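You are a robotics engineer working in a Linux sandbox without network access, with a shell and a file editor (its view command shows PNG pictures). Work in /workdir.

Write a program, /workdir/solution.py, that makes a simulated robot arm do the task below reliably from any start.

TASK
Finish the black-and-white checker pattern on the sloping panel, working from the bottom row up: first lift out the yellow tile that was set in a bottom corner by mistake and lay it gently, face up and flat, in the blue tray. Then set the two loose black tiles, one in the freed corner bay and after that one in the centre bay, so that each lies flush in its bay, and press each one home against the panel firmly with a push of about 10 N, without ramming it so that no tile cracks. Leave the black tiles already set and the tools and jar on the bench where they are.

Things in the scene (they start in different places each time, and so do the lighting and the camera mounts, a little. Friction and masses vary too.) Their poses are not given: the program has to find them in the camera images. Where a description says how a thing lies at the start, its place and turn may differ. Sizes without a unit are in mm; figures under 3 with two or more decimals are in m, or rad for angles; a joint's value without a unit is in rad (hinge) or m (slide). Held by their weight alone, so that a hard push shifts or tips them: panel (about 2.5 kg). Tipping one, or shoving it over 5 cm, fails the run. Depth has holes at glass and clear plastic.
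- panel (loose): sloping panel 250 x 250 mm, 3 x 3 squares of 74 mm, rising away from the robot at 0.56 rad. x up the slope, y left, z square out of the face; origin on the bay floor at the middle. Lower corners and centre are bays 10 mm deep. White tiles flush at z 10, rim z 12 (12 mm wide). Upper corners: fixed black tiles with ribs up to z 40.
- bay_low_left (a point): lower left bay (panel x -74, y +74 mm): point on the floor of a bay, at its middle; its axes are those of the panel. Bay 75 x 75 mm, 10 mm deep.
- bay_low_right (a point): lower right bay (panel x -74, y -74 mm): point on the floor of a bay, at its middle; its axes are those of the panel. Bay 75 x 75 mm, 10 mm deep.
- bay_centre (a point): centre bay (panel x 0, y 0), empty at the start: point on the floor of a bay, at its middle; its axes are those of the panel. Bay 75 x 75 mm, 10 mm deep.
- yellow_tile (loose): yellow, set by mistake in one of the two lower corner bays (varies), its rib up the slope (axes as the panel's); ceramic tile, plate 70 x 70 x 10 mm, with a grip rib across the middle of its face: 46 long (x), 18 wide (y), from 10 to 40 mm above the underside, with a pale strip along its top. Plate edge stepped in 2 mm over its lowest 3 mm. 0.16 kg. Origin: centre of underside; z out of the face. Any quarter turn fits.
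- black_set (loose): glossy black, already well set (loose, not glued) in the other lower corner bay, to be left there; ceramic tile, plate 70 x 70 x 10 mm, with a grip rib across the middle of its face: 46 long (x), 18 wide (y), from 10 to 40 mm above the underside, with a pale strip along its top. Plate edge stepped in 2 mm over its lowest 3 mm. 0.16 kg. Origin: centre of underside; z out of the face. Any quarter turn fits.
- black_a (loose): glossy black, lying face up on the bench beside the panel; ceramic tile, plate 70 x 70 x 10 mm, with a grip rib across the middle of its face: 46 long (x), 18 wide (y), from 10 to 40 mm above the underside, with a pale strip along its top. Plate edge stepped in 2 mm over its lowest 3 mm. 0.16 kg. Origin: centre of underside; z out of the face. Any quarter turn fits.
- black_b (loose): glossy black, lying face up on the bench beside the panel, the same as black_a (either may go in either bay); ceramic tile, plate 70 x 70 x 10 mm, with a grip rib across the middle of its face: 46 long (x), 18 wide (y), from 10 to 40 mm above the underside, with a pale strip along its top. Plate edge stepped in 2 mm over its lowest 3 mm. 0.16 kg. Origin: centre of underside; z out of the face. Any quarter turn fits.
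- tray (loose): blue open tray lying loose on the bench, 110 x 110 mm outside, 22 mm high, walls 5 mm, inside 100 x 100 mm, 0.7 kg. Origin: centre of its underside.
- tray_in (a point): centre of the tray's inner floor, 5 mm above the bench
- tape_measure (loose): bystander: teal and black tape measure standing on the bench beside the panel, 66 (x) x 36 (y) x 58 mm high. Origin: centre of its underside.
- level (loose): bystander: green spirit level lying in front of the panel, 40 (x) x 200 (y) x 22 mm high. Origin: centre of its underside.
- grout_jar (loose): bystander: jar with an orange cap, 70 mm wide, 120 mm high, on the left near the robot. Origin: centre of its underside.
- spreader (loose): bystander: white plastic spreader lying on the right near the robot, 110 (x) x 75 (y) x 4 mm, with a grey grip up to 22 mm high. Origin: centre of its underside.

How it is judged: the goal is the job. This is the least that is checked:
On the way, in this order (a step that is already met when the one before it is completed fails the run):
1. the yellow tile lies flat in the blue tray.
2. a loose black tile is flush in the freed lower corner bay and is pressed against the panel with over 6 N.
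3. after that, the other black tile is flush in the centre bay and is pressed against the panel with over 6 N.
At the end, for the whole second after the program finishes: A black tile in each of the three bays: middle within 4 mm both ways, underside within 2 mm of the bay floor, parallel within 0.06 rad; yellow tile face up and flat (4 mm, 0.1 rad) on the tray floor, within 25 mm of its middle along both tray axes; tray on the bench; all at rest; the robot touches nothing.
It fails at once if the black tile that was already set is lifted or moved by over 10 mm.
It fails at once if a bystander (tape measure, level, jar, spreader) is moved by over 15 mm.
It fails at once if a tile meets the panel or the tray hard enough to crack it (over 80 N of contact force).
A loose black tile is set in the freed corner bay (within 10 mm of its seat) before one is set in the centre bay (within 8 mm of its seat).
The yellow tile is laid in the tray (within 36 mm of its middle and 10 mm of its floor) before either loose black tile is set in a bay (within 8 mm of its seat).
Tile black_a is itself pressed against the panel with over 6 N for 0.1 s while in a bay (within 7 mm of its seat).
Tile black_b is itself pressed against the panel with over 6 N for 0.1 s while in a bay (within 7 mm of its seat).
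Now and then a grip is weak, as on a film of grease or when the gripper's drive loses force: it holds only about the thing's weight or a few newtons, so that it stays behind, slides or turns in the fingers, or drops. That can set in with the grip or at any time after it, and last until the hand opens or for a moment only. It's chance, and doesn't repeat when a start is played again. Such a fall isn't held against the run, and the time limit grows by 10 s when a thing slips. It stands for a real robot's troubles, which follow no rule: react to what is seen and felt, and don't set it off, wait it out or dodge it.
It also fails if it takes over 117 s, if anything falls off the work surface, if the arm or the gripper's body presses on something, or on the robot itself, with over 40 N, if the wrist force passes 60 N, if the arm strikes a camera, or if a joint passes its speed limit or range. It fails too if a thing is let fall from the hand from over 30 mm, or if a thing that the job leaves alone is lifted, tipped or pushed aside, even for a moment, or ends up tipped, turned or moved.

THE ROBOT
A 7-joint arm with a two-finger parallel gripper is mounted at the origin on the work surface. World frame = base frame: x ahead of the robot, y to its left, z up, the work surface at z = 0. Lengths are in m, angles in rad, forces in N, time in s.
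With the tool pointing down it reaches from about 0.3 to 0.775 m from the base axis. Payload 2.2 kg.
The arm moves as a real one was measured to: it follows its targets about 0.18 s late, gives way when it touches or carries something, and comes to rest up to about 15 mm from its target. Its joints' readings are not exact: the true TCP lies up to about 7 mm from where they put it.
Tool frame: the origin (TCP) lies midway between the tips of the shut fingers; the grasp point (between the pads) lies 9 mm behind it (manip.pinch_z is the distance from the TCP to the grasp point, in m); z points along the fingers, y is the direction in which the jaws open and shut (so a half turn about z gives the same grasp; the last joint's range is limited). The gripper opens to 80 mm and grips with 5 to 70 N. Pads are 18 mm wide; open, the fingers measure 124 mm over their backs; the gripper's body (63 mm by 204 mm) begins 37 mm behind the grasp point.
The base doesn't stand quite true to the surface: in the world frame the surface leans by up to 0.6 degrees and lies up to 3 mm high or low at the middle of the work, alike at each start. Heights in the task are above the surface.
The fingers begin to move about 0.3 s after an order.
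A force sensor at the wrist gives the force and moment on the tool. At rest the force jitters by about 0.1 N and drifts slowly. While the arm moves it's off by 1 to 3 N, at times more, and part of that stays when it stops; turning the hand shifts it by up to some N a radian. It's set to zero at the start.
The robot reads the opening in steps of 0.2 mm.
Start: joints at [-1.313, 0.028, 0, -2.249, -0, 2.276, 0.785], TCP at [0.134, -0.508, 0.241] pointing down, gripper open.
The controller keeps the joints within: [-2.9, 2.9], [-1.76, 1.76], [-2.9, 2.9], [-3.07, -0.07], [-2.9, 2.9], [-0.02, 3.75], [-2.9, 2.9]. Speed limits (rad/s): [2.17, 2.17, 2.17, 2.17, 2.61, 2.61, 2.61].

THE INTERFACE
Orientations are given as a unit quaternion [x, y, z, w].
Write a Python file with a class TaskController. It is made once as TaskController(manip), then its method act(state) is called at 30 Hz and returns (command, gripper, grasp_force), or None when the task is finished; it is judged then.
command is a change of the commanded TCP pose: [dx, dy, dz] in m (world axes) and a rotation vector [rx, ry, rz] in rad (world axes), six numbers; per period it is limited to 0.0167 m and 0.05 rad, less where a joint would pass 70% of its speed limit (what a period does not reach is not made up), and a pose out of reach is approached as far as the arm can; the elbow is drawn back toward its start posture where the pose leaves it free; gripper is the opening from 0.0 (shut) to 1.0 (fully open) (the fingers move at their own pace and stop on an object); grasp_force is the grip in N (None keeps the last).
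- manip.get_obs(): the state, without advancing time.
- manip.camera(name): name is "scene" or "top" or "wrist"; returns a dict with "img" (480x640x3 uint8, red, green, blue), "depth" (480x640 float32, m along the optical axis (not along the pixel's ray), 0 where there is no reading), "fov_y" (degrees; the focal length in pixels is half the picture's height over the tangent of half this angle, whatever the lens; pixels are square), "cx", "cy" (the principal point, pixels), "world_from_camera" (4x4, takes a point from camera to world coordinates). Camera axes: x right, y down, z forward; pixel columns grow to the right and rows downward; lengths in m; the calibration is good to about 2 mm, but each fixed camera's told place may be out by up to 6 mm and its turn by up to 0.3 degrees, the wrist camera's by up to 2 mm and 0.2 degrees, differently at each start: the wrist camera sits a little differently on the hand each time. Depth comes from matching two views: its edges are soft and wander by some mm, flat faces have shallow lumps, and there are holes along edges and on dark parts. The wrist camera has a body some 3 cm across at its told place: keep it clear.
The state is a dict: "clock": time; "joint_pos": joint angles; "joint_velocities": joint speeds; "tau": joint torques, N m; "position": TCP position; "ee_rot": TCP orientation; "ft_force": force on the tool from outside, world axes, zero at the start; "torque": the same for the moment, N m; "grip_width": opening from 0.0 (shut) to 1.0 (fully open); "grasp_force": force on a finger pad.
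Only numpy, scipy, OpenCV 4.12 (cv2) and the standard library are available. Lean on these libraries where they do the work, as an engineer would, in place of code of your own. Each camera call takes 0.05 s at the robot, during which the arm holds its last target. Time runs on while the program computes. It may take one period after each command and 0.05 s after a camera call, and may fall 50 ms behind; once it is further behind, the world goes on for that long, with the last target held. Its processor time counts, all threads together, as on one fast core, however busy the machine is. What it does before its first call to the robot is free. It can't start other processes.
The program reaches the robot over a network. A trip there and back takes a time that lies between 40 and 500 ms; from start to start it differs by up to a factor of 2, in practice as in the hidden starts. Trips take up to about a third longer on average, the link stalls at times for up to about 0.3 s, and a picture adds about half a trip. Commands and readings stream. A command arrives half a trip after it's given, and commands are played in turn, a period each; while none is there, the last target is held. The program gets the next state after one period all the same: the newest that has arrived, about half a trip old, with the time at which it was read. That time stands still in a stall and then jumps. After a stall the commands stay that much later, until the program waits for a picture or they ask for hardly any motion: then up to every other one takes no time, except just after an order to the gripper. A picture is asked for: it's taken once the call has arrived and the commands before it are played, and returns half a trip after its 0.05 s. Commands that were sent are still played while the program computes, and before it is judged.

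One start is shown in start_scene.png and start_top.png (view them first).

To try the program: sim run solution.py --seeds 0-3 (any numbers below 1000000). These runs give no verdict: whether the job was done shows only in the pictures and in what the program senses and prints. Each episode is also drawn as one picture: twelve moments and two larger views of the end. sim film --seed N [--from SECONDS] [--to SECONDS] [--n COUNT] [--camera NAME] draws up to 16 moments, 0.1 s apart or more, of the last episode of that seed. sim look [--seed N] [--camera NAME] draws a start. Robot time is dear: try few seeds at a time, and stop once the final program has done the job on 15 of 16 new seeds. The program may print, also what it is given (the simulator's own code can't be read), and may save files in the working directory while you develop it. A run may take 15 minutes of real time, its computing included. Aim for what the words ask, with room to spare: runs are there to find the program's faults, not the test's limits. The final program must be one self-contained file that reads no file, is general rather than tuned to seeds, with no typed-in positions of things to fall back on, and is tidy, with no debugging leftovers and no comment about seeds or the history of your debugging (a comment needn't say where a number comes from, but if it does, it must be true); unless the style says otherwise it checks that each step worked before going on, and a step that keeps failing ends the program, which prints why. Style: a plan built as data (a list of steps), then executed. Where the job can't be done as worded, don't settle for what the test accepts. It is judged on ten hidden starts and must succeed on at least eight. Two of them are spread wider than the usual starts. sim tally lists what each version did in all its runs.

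View /workdir/start_scene.png

View /workdir/start_top.png

```bash
cd /workdir; ls -la; sim --help; sim run --help; sim look --help; sim film --help; nproc; python -V; python -c "import matplotlib"
```

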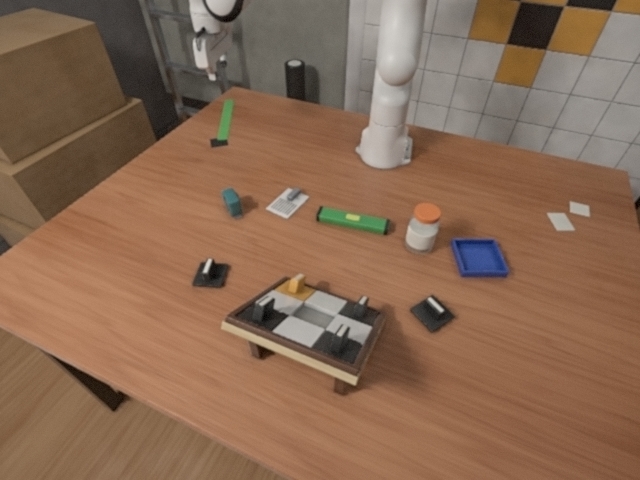

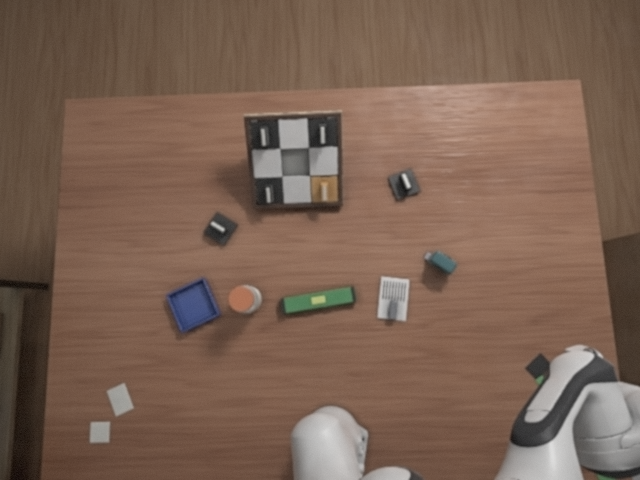

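```text
total 736
drwxr-xr-x  3 agent agent   4096 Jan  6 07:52 .
drwxr-xr-x 23 root  root    4096 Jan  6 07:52 ..
drwxr-xr-x  2 agent agent   4096 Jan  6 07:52 pics
-rw-r--r--  1 agent agent 378594 Jan  1  1970 start_scene.png
-rw-r--r--  1 agent agent 356480 Jan  1  1970 start_top.png
usage: sim [-h] {run,look,film,tally} ...

positional arguments:
  {run,look,film,tally}

options:
  -h, --help            show this help message and exit
usage: sim run [-h] [--seeds SEEDS] [--film] program

positional arguments:
  program

options:
  -h, --help     show this help message and exit
  --seeds SEEDS
  --film
usage: sim look [-h] [--seed SEED] [--camera CAMERA]

options:
  -h, --help       show this help message and exit
  --seed SEED
  --camera CAMERA
usage: sim film [-h] [--seed SEED] [--from START] [--to STOP] [--n N]
                [--camera CAMERA]

options:
  -h, --help       show this help message and exit
  --seed SEED
  --from START
  --to STOP
  --n N
  --camera CAMERA
4
Python 3.13.15
Traceback (most recent call last):
  File "<string>", line 1, in <module>
    import matplotlib
ModuleNotFoundError: No module named 'matplotlib'
```

```bash
cd /workdir; for s in 1 2 3 4 5 6 7 8; do sim look --seed $s --camera top; done; sim look --seed 1 --camera wrist; ls pics; sim tally
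```

```text
picture: /workdir/pics/look_1.png
picture: /workdir/pics/look_2.png
picture: /workdir/pics/look_3.png
picture: /workdir/pics/look_4.png
picture: /workdir/pics/look_5.png
picture: /workdir/pics/look_6.png
picture: /workdir/pics/look_7.png
picture: /workdir/pics/look_8.png
picture: /workdir/pics/look_9.png
look_1.png
look_2.png
look_3.png
look_4.png
look_5.png
look_6.png
look_7.png
look_8.png
look_9.png
no runs yet
```

```bash
cd /workdir; python -c "
import cv2,numpy as np
im=[cv2.imread(f'pics/look_{i}.png') for i in range(1,10)]
print([i.shape for i in im])
im=[cv2.resize(i,(640,480)) for i in im]
cv2.imwrite('m.png',np.vstack([np.hstack(im[k:k+3]) for k in (0,3,6)]))"
```

View /workdir/m.png

```text
[(480, 640, 3), (480, 640, 3), (480, 640, 3), (480, 640, 3), (480, 640, 3), (480, 640, 3), (480, 640, 3), (480, 640, 3), (480, 640, 3)]
```

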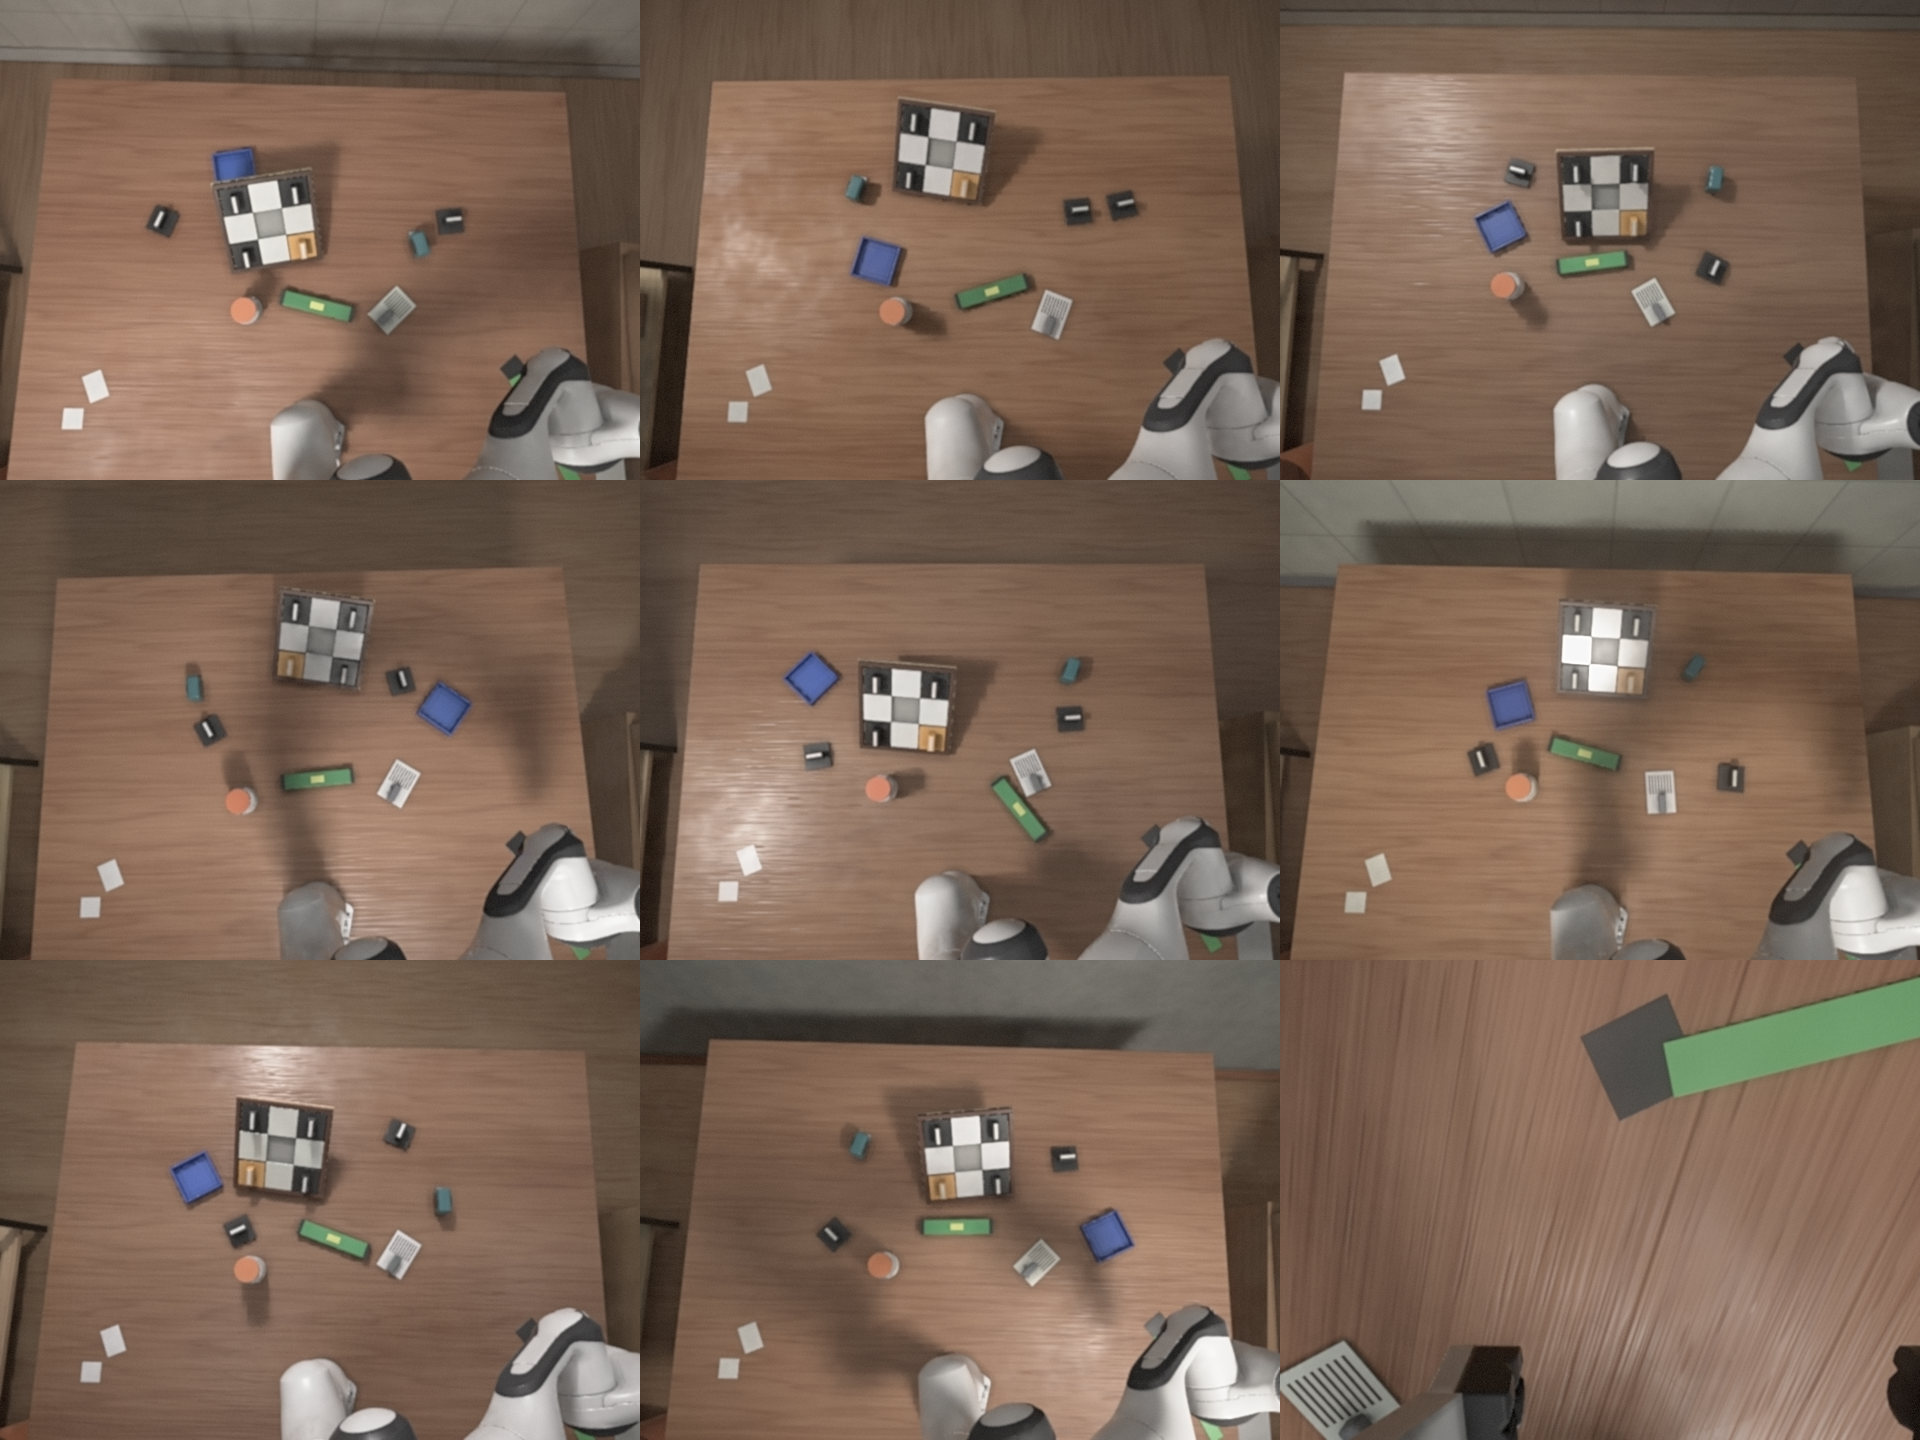

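```bash
cd /workdir; mkdir -p data; cat > probe0.py <<'E'
import pickle,time,os,numpy as np
class TaskController:
    def __init__(s,m): s.m=m
    def act(s,st):
        d={'st':st}
        for c in ('top','scene','wrist'):
            d[c]=s.m.camera(c); print(c,s.m.get_obs()['clock'])
        import hashlib
        n=len(os.listdir('/workdir/data'))
        fn='/workdir/data/s_%s.pkl'%hashlib.md5(d['top']['world_from_camera'].tobytes()).hexdigest()[:6]
        pickle.dump(d,open(fn,'wb')); print(fn, s.m.pinch_z, [a for a in dir(s.m) if a[0]!='_'])
        return None
E
time sim run probe0.py --seeds 0-11; sim tally
```

```text
seed 0: ran (2.34 s, 0.05 s of it while the program computed)
  peaks (forces smoothed over 0.04 s; joint_speed as a share of its limit): {'wrist_N': 0.08, 'joint_speed': 0.0}
  printed:
    top 0.2667
    scene 0.5917
    wrist 0.9333
    /workdir/data/s_26430c.pkl 0.0088 ['MotionError', 'camera', 'get_obs', 'pinch_z']
seed 1: ran (2.78 s)
  peaks (forces smoothed over 0.04 s; joint_speed as a share of its limit): {'wrist_N': 0.08, 'joint_speed': 0.0}
  printed:
    top 0.325
    scene 0.8333
    wrist 1.35
    /workdir/data/s_303cef.pkl 0.0088 ['MotionError', 'camera', 'get_obs', 'pinch_z']
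seed 2: ran (2.54 s)
  peaks (forces smoothed over 0.04 s; joint_speed as a share of its limit): {'wrist_N': 0.08, 'joint_speed': 0.0}
  printed:
    top 0.2917
    scene 0.7083
    wrist 1.1333
    /workdir/data/s_49a79d.pkl 0.0088 ['MotionError', 'camera', 'get_obs', 'pinch_z']
seed 3: ran (2.29 s, 0.05 s of it while the program computed)
  peaks (forces smoothed over 0.04 s; joint_speed as a share of its limit): {'wrist_N': 0.08, 'joint_speed': 0.0}
  printed:
    top 0.275
    scene 0.6083
    wrist 0.9083
    /workdir/data/s_075902.pkl 0.0088 ['MotionError', 'camera', 'get_obs', 'pinch_z']
seed 4: ran (2.22 s)
  peaks (forces smoothed over 0.04 s; joint_speed as a share of its limit): {'wrist_N': 0.08, 'joint_speed': 0.0}
  printed:
    top 0.225
    scene 0.525
    wrist 0.8167
    /workdir/data/s_0b8aa0.pkl 0.0088 ['MotionError', 'camera', 'get_obs', 'pinch_z']
seed 5: ran (2.66 s, 0.06 s of it while the program computed)
  peaks (forces smoothed over 0.04 s; joint_speed as a share of its limit): {'wrist_N': 0.08, 'joint_speed': 0.0}
  printed:
    top 0.5083
    scene 0.8833
    wrist 1.25
    /workdir/data/s_23d8da.pkl 0.0088 ['MotionError', 'camera', 'get_obs', 'pinch_z']
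seed 6: ran (2.22 s, 0.05 s of it while the program computed)
  peaks (forces smoothed over 0.04 s; joint_speed as a share of its limit): {'wrist_N': 0.08, 'joint_speed': 0.0}
  printed:
    top 0.175
    scene 0.5
    wrist 0.7917
    /workdir/data/s_2ba07f.pkl 0.0088 ['MotionError', 'camera', 'get_obs', 'pinch_z']
seed 7: ran (2.29 s, 0.11 s of it while the program computed)
  peaks (forces smoothed over 0.04 s; joint_speed as a share of its limit): {'wrist_N': 0.08, 'joint_speed': 0.0}
  printed:
    top 0.2
    scene 0.4917
    wrist 0.8083
    /workdir/data/s_34c9d7.pkl 0.0088 ['MotionError', 'camera', 'get_obs', 'pinch_z']
seed 8: ran (2.58 s)
  peaks (forces smoothed over 0.04 s; joint_speed as a share of its limit): {'wrist_N': 0.08, 'joint_speed': 0.0}
  printed:
    top 0.3167
    scene 0.7167
    wrist 1.1667
    /workdir/data/s_8b6383.pkl 0.0088 ['MotionError', 'camera', 'get_obs', 'pinch_z']
seed 9: ran (2.16 s)
  peaks (forces smoothed over 0.04 s; joint_speed as a share of its limit): {'wrist_N': 0.08, 'joint_speed': 0.0}
  printed:
    top 0.2
    scene 0.5
    wrist 0.7667
    /workdir/data/s_60136a.pkl 0.0088 ['MotionError', 'camera', 'get_obs', 'pinch_z']
seed 10: ran (2.58 s)
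  peaks (forces smoothed over 0.04 s; joint_speed as a share of its limit): {'wrist_N': 0.08, 'joint_speed': 0.0}
  printed:
    top 0.3083
    scene 0.725
    wrist 1.1667
    /workdir/data/s_333291.pkl 0.0088 ['MotionError', 'camera', 'get_obs', 'pinch_z']
seed 11: ran (2.29 s)
  peaks (forces smoothed over 0.04 s; joint_speed as a share of its limit): {'wrist_N': 0.08, 'joint_speed': 0.0}
  printed:
    top 0.25
    scene 0.5583
    wrist 0.8667
    /workdir/data/s_303ec0.pkl 0.0088 ['MotionError', 'camera', 'get_obs', 'pinch_z']
12 run
version 1, probe0.py: 12 runs, on seeds 0-11; peak wrist force 0 N, highest fall 0 mm, largest shift of a thing to be left alone 0 mm
The program as it stands hasn't run.

real	0m31.564s
user	0m0.052s
sys	0m0.012s
```

```bash
cd /workdir; i=0; for h in 26430c 303cef 49a79d 075902 0b8aa0 23d8da 2ba07f 34c9d7 8b6383 60136a 333291 303ec0; do mv data/s_$h.pkl data/start$i.pkl; i=$((i+1)); done
cat > v.py <<'E'
import pickle,numpy as np,cv2
from scipy.spatial.transform import Rotation as R
np.set_printoptions(precision=4,suppress=True)
def cloud(c):
    f=240/np.tan(np.radians(c['fov_y'])/2); v,u=np.mgrid[:480,:640]; d=c['depth']
    P=np.stack([(u-c['cx'])/f*d,(v-c['cy'])/f*d,d],-1); T=c['world_from_camera']
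    return P@T[:3,:3].T+T[:3,3]
for i in range(3):
    d=pickle.load(open(f'data/start{i}.pkl','rb'))
    if i==0: print(d['st'])
    for c in ('top','scene','wrist'):
        print(c,d[c]['fov_y'],d[c]['cx'],d[c]['cy'],list(d[c].keys())); print(d[c]['world_from_camera'])
    T=np.eye(4);T[:3,:3]=R.from_quat(d['st']['ee_rot']).as_matrix();T[:3,3]=d['st']['position']
    print(np.linalg.inv(T)@d['wrist']['world_from_camera'])
rows=[]
for i in (0,1,6):
    d=pickle.load(open(f'data/start{i}.pkl','rb'))
    r=[]
    for c in ('top','scene','wrist'):
        P=cloud(d[c]); z=np.clip((P[...,2]+0.02)/0.1*255,0,255).astype(np.uint8)
        z=cv2.applyColorMap(z,cv2.COLORMAP_TURBO); z[d[c]['depth']==0]=0; r.append(z)
    rows.append(np.hstack(r))
cv2.imwrite('m.png',np.vstack(rows))
E
python v.py
```

View /workdir/m.png

```text
{'clock': 0.0, 'joint_pos': array([-1.3131,  0.0264,  0.0001, -2.248 , -0.    ,  2.2761,  0.7854]), 'joint_velocities': array([-0.0019, -0.0009, -0.0015, -0.0001,  0.0008,  0.0028,  0.0006]), 'tau': array([ -0.1746, -28.7151,  -0.1136,  20.7617,   0.4796,   2.2239,
         0.2209]), 'position': array([ 0.134 , -0.508 ,  0.2421]), 'ee_rot': array([ 0.7921, -0.6103,  0.0007,  0.0005]), 'ft_force': array([0., 0., 0.]), 'torque': array([-0.0016, -0.001 , -0.0024]), 'grasp_force': 0.0, 'grip_width': 1.0002484472049689}
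top 57.0106920915155 315.6377420254276 237.70770152295918 ['img', 'depth', 'fov_y', 'cx', 'cy', 'world_from_camera']
[[ 0.011  -0.9882  0.1529  0.3027]
 [-0.9999 -0.0096  0.0095 -0.0094]
 [-0.0079 -0.153  -0.9882  1.2173]
 [ 0.      0.      0.      1.    ]]
scene 65.41238962537895 321.7773147515277 238.70768618943816 ['img', 'depth', 'fov_y', 'cx', 'cy', 'world_from_camera']
[[-0.3361  0.6961 -0.6344  1.0503]
 [ 0.9417  0.2584 -0.2154  0.1941]
 [ 0.014  -0.6698 -0.7424  0.7455]
 [ 0.      0.      0.      1.    ]]
wrist 51.07050672205919 322.623200183577 240.71925488844533 ['img', 'depth', 'fov_y', 'cx', 'cy', 'world_from_camera']
[[-0.9669 -0.241  -0.084   0.1761]
 [-0.2552  0.915   0.3124 -0.5694]
 [ 0.0016  0.3234 -0.9462  0.3331]
 [ 0.      0.      0.      1.    ]]
[[ 0.0002 -0.9457 -0.325   0.0702]
 [ 1.     -0.0003  0.0016 -0.0251]
 [-0.0016 -0.325   0.9457 -0.0909]
 [ 0.      0.      0.      1.    ]]
top 57.0106920915155 315.6377420254276 237.70770152295918 ['img', 'depth', 'fov_y', 'cx', 'cy', 'world_from_camera']
[[ 0.0141 -0.9874  0.1577  0.3021]
 [-0.9997 -0.0168 -0.0157  0.0115]
 [ 0.0182 -0.1574 -0.9874  1.1994]
 [ 0.      0.      0.      1.    ]]
scene 65.41238962537895 321.7773147515277 238.70768618943816 ['img', 'depth', 'fov_y', 'cx', 'cy', 'world_from_camera']
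[[-0.3695  0.7116 -0.5976  1.0345]
 [ 0.9292  0.2783 -0.2432  0.2149]
 [-0.0067 -0.6452 -0.764   0.7461]
 [ 0.      0.      0.      1.    ]]
wrist 51.07050672205919 322.623200183577 240.71925488844533 ['img', 'depth', 'fov_y', 'cx', 'cy', 'world_from_camera']
[[-0.9669 -0.241  -0.084   0.1761]
 [-0.2552  0.915   0.3124 -0.5694]
 [ 0.0016  0.3234 -0.9462  0.3331]
 [ 0.      0.      0.      1.    ]]
[[ 0.0002 -0.9457 -0.325   0.0702]
 [ 1.     -0.0003  0.0016 -0.0251]
 [-0.0016 -0.325   0.9457 -0.0909]
 [ 0.      0.      0.      1.    ]]
top 57.0106920915155 315.6377420254276 237.70770152295918 ['img', 'depth', 'fov_y', 'cx', 'cy', 'world_from_camera']
[[ 0.0024 -0.9884  0.1516  0.2999]
 [-0.9992  0.0035  0.0389 -0.0172]
 [-0.0389 -0.1516 -0.9877  1.2004]
 [ 0.      0.      0.      1.    ]]
scene 65.41238962537895 321.7773147515277 238.70768618943816 ['img', 'depth', 'fov_y', 'cx', 'cy', 'world_from_camera']
[[-0.3761  0.6894 -0.6192  1.0229]
 [ 0.9264  0.2947 -0.2345  0.2204]
 [ 0.0208 -0.6618 -0.7494  0.7402]
 [ 0.      0.      0.      1.    ]]
wrist 51.07050672205919 322.623200183577 240.71925488844533 ['img', 'depth', 'fov_y', 'cx', 'cy', 'world_from_camera']
[[-0.9669 -0.241  -0.084   0.1761]
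 [-0.2552  0.915   0.3124 -0.5694]
 [ 0.0016  0.3234 -0.9462  0.3331]
 [ 0.      0.      0.      1.    ]]
[[ 0.0002 -0.9457 -0.325   0.0702]
 [ 1.     -0.0003  0.0016 -0.0251]
 [-0.0016 -0.325   0.9457 -0.0909]
 [ 0.      0.      0.      1.    ]]
```

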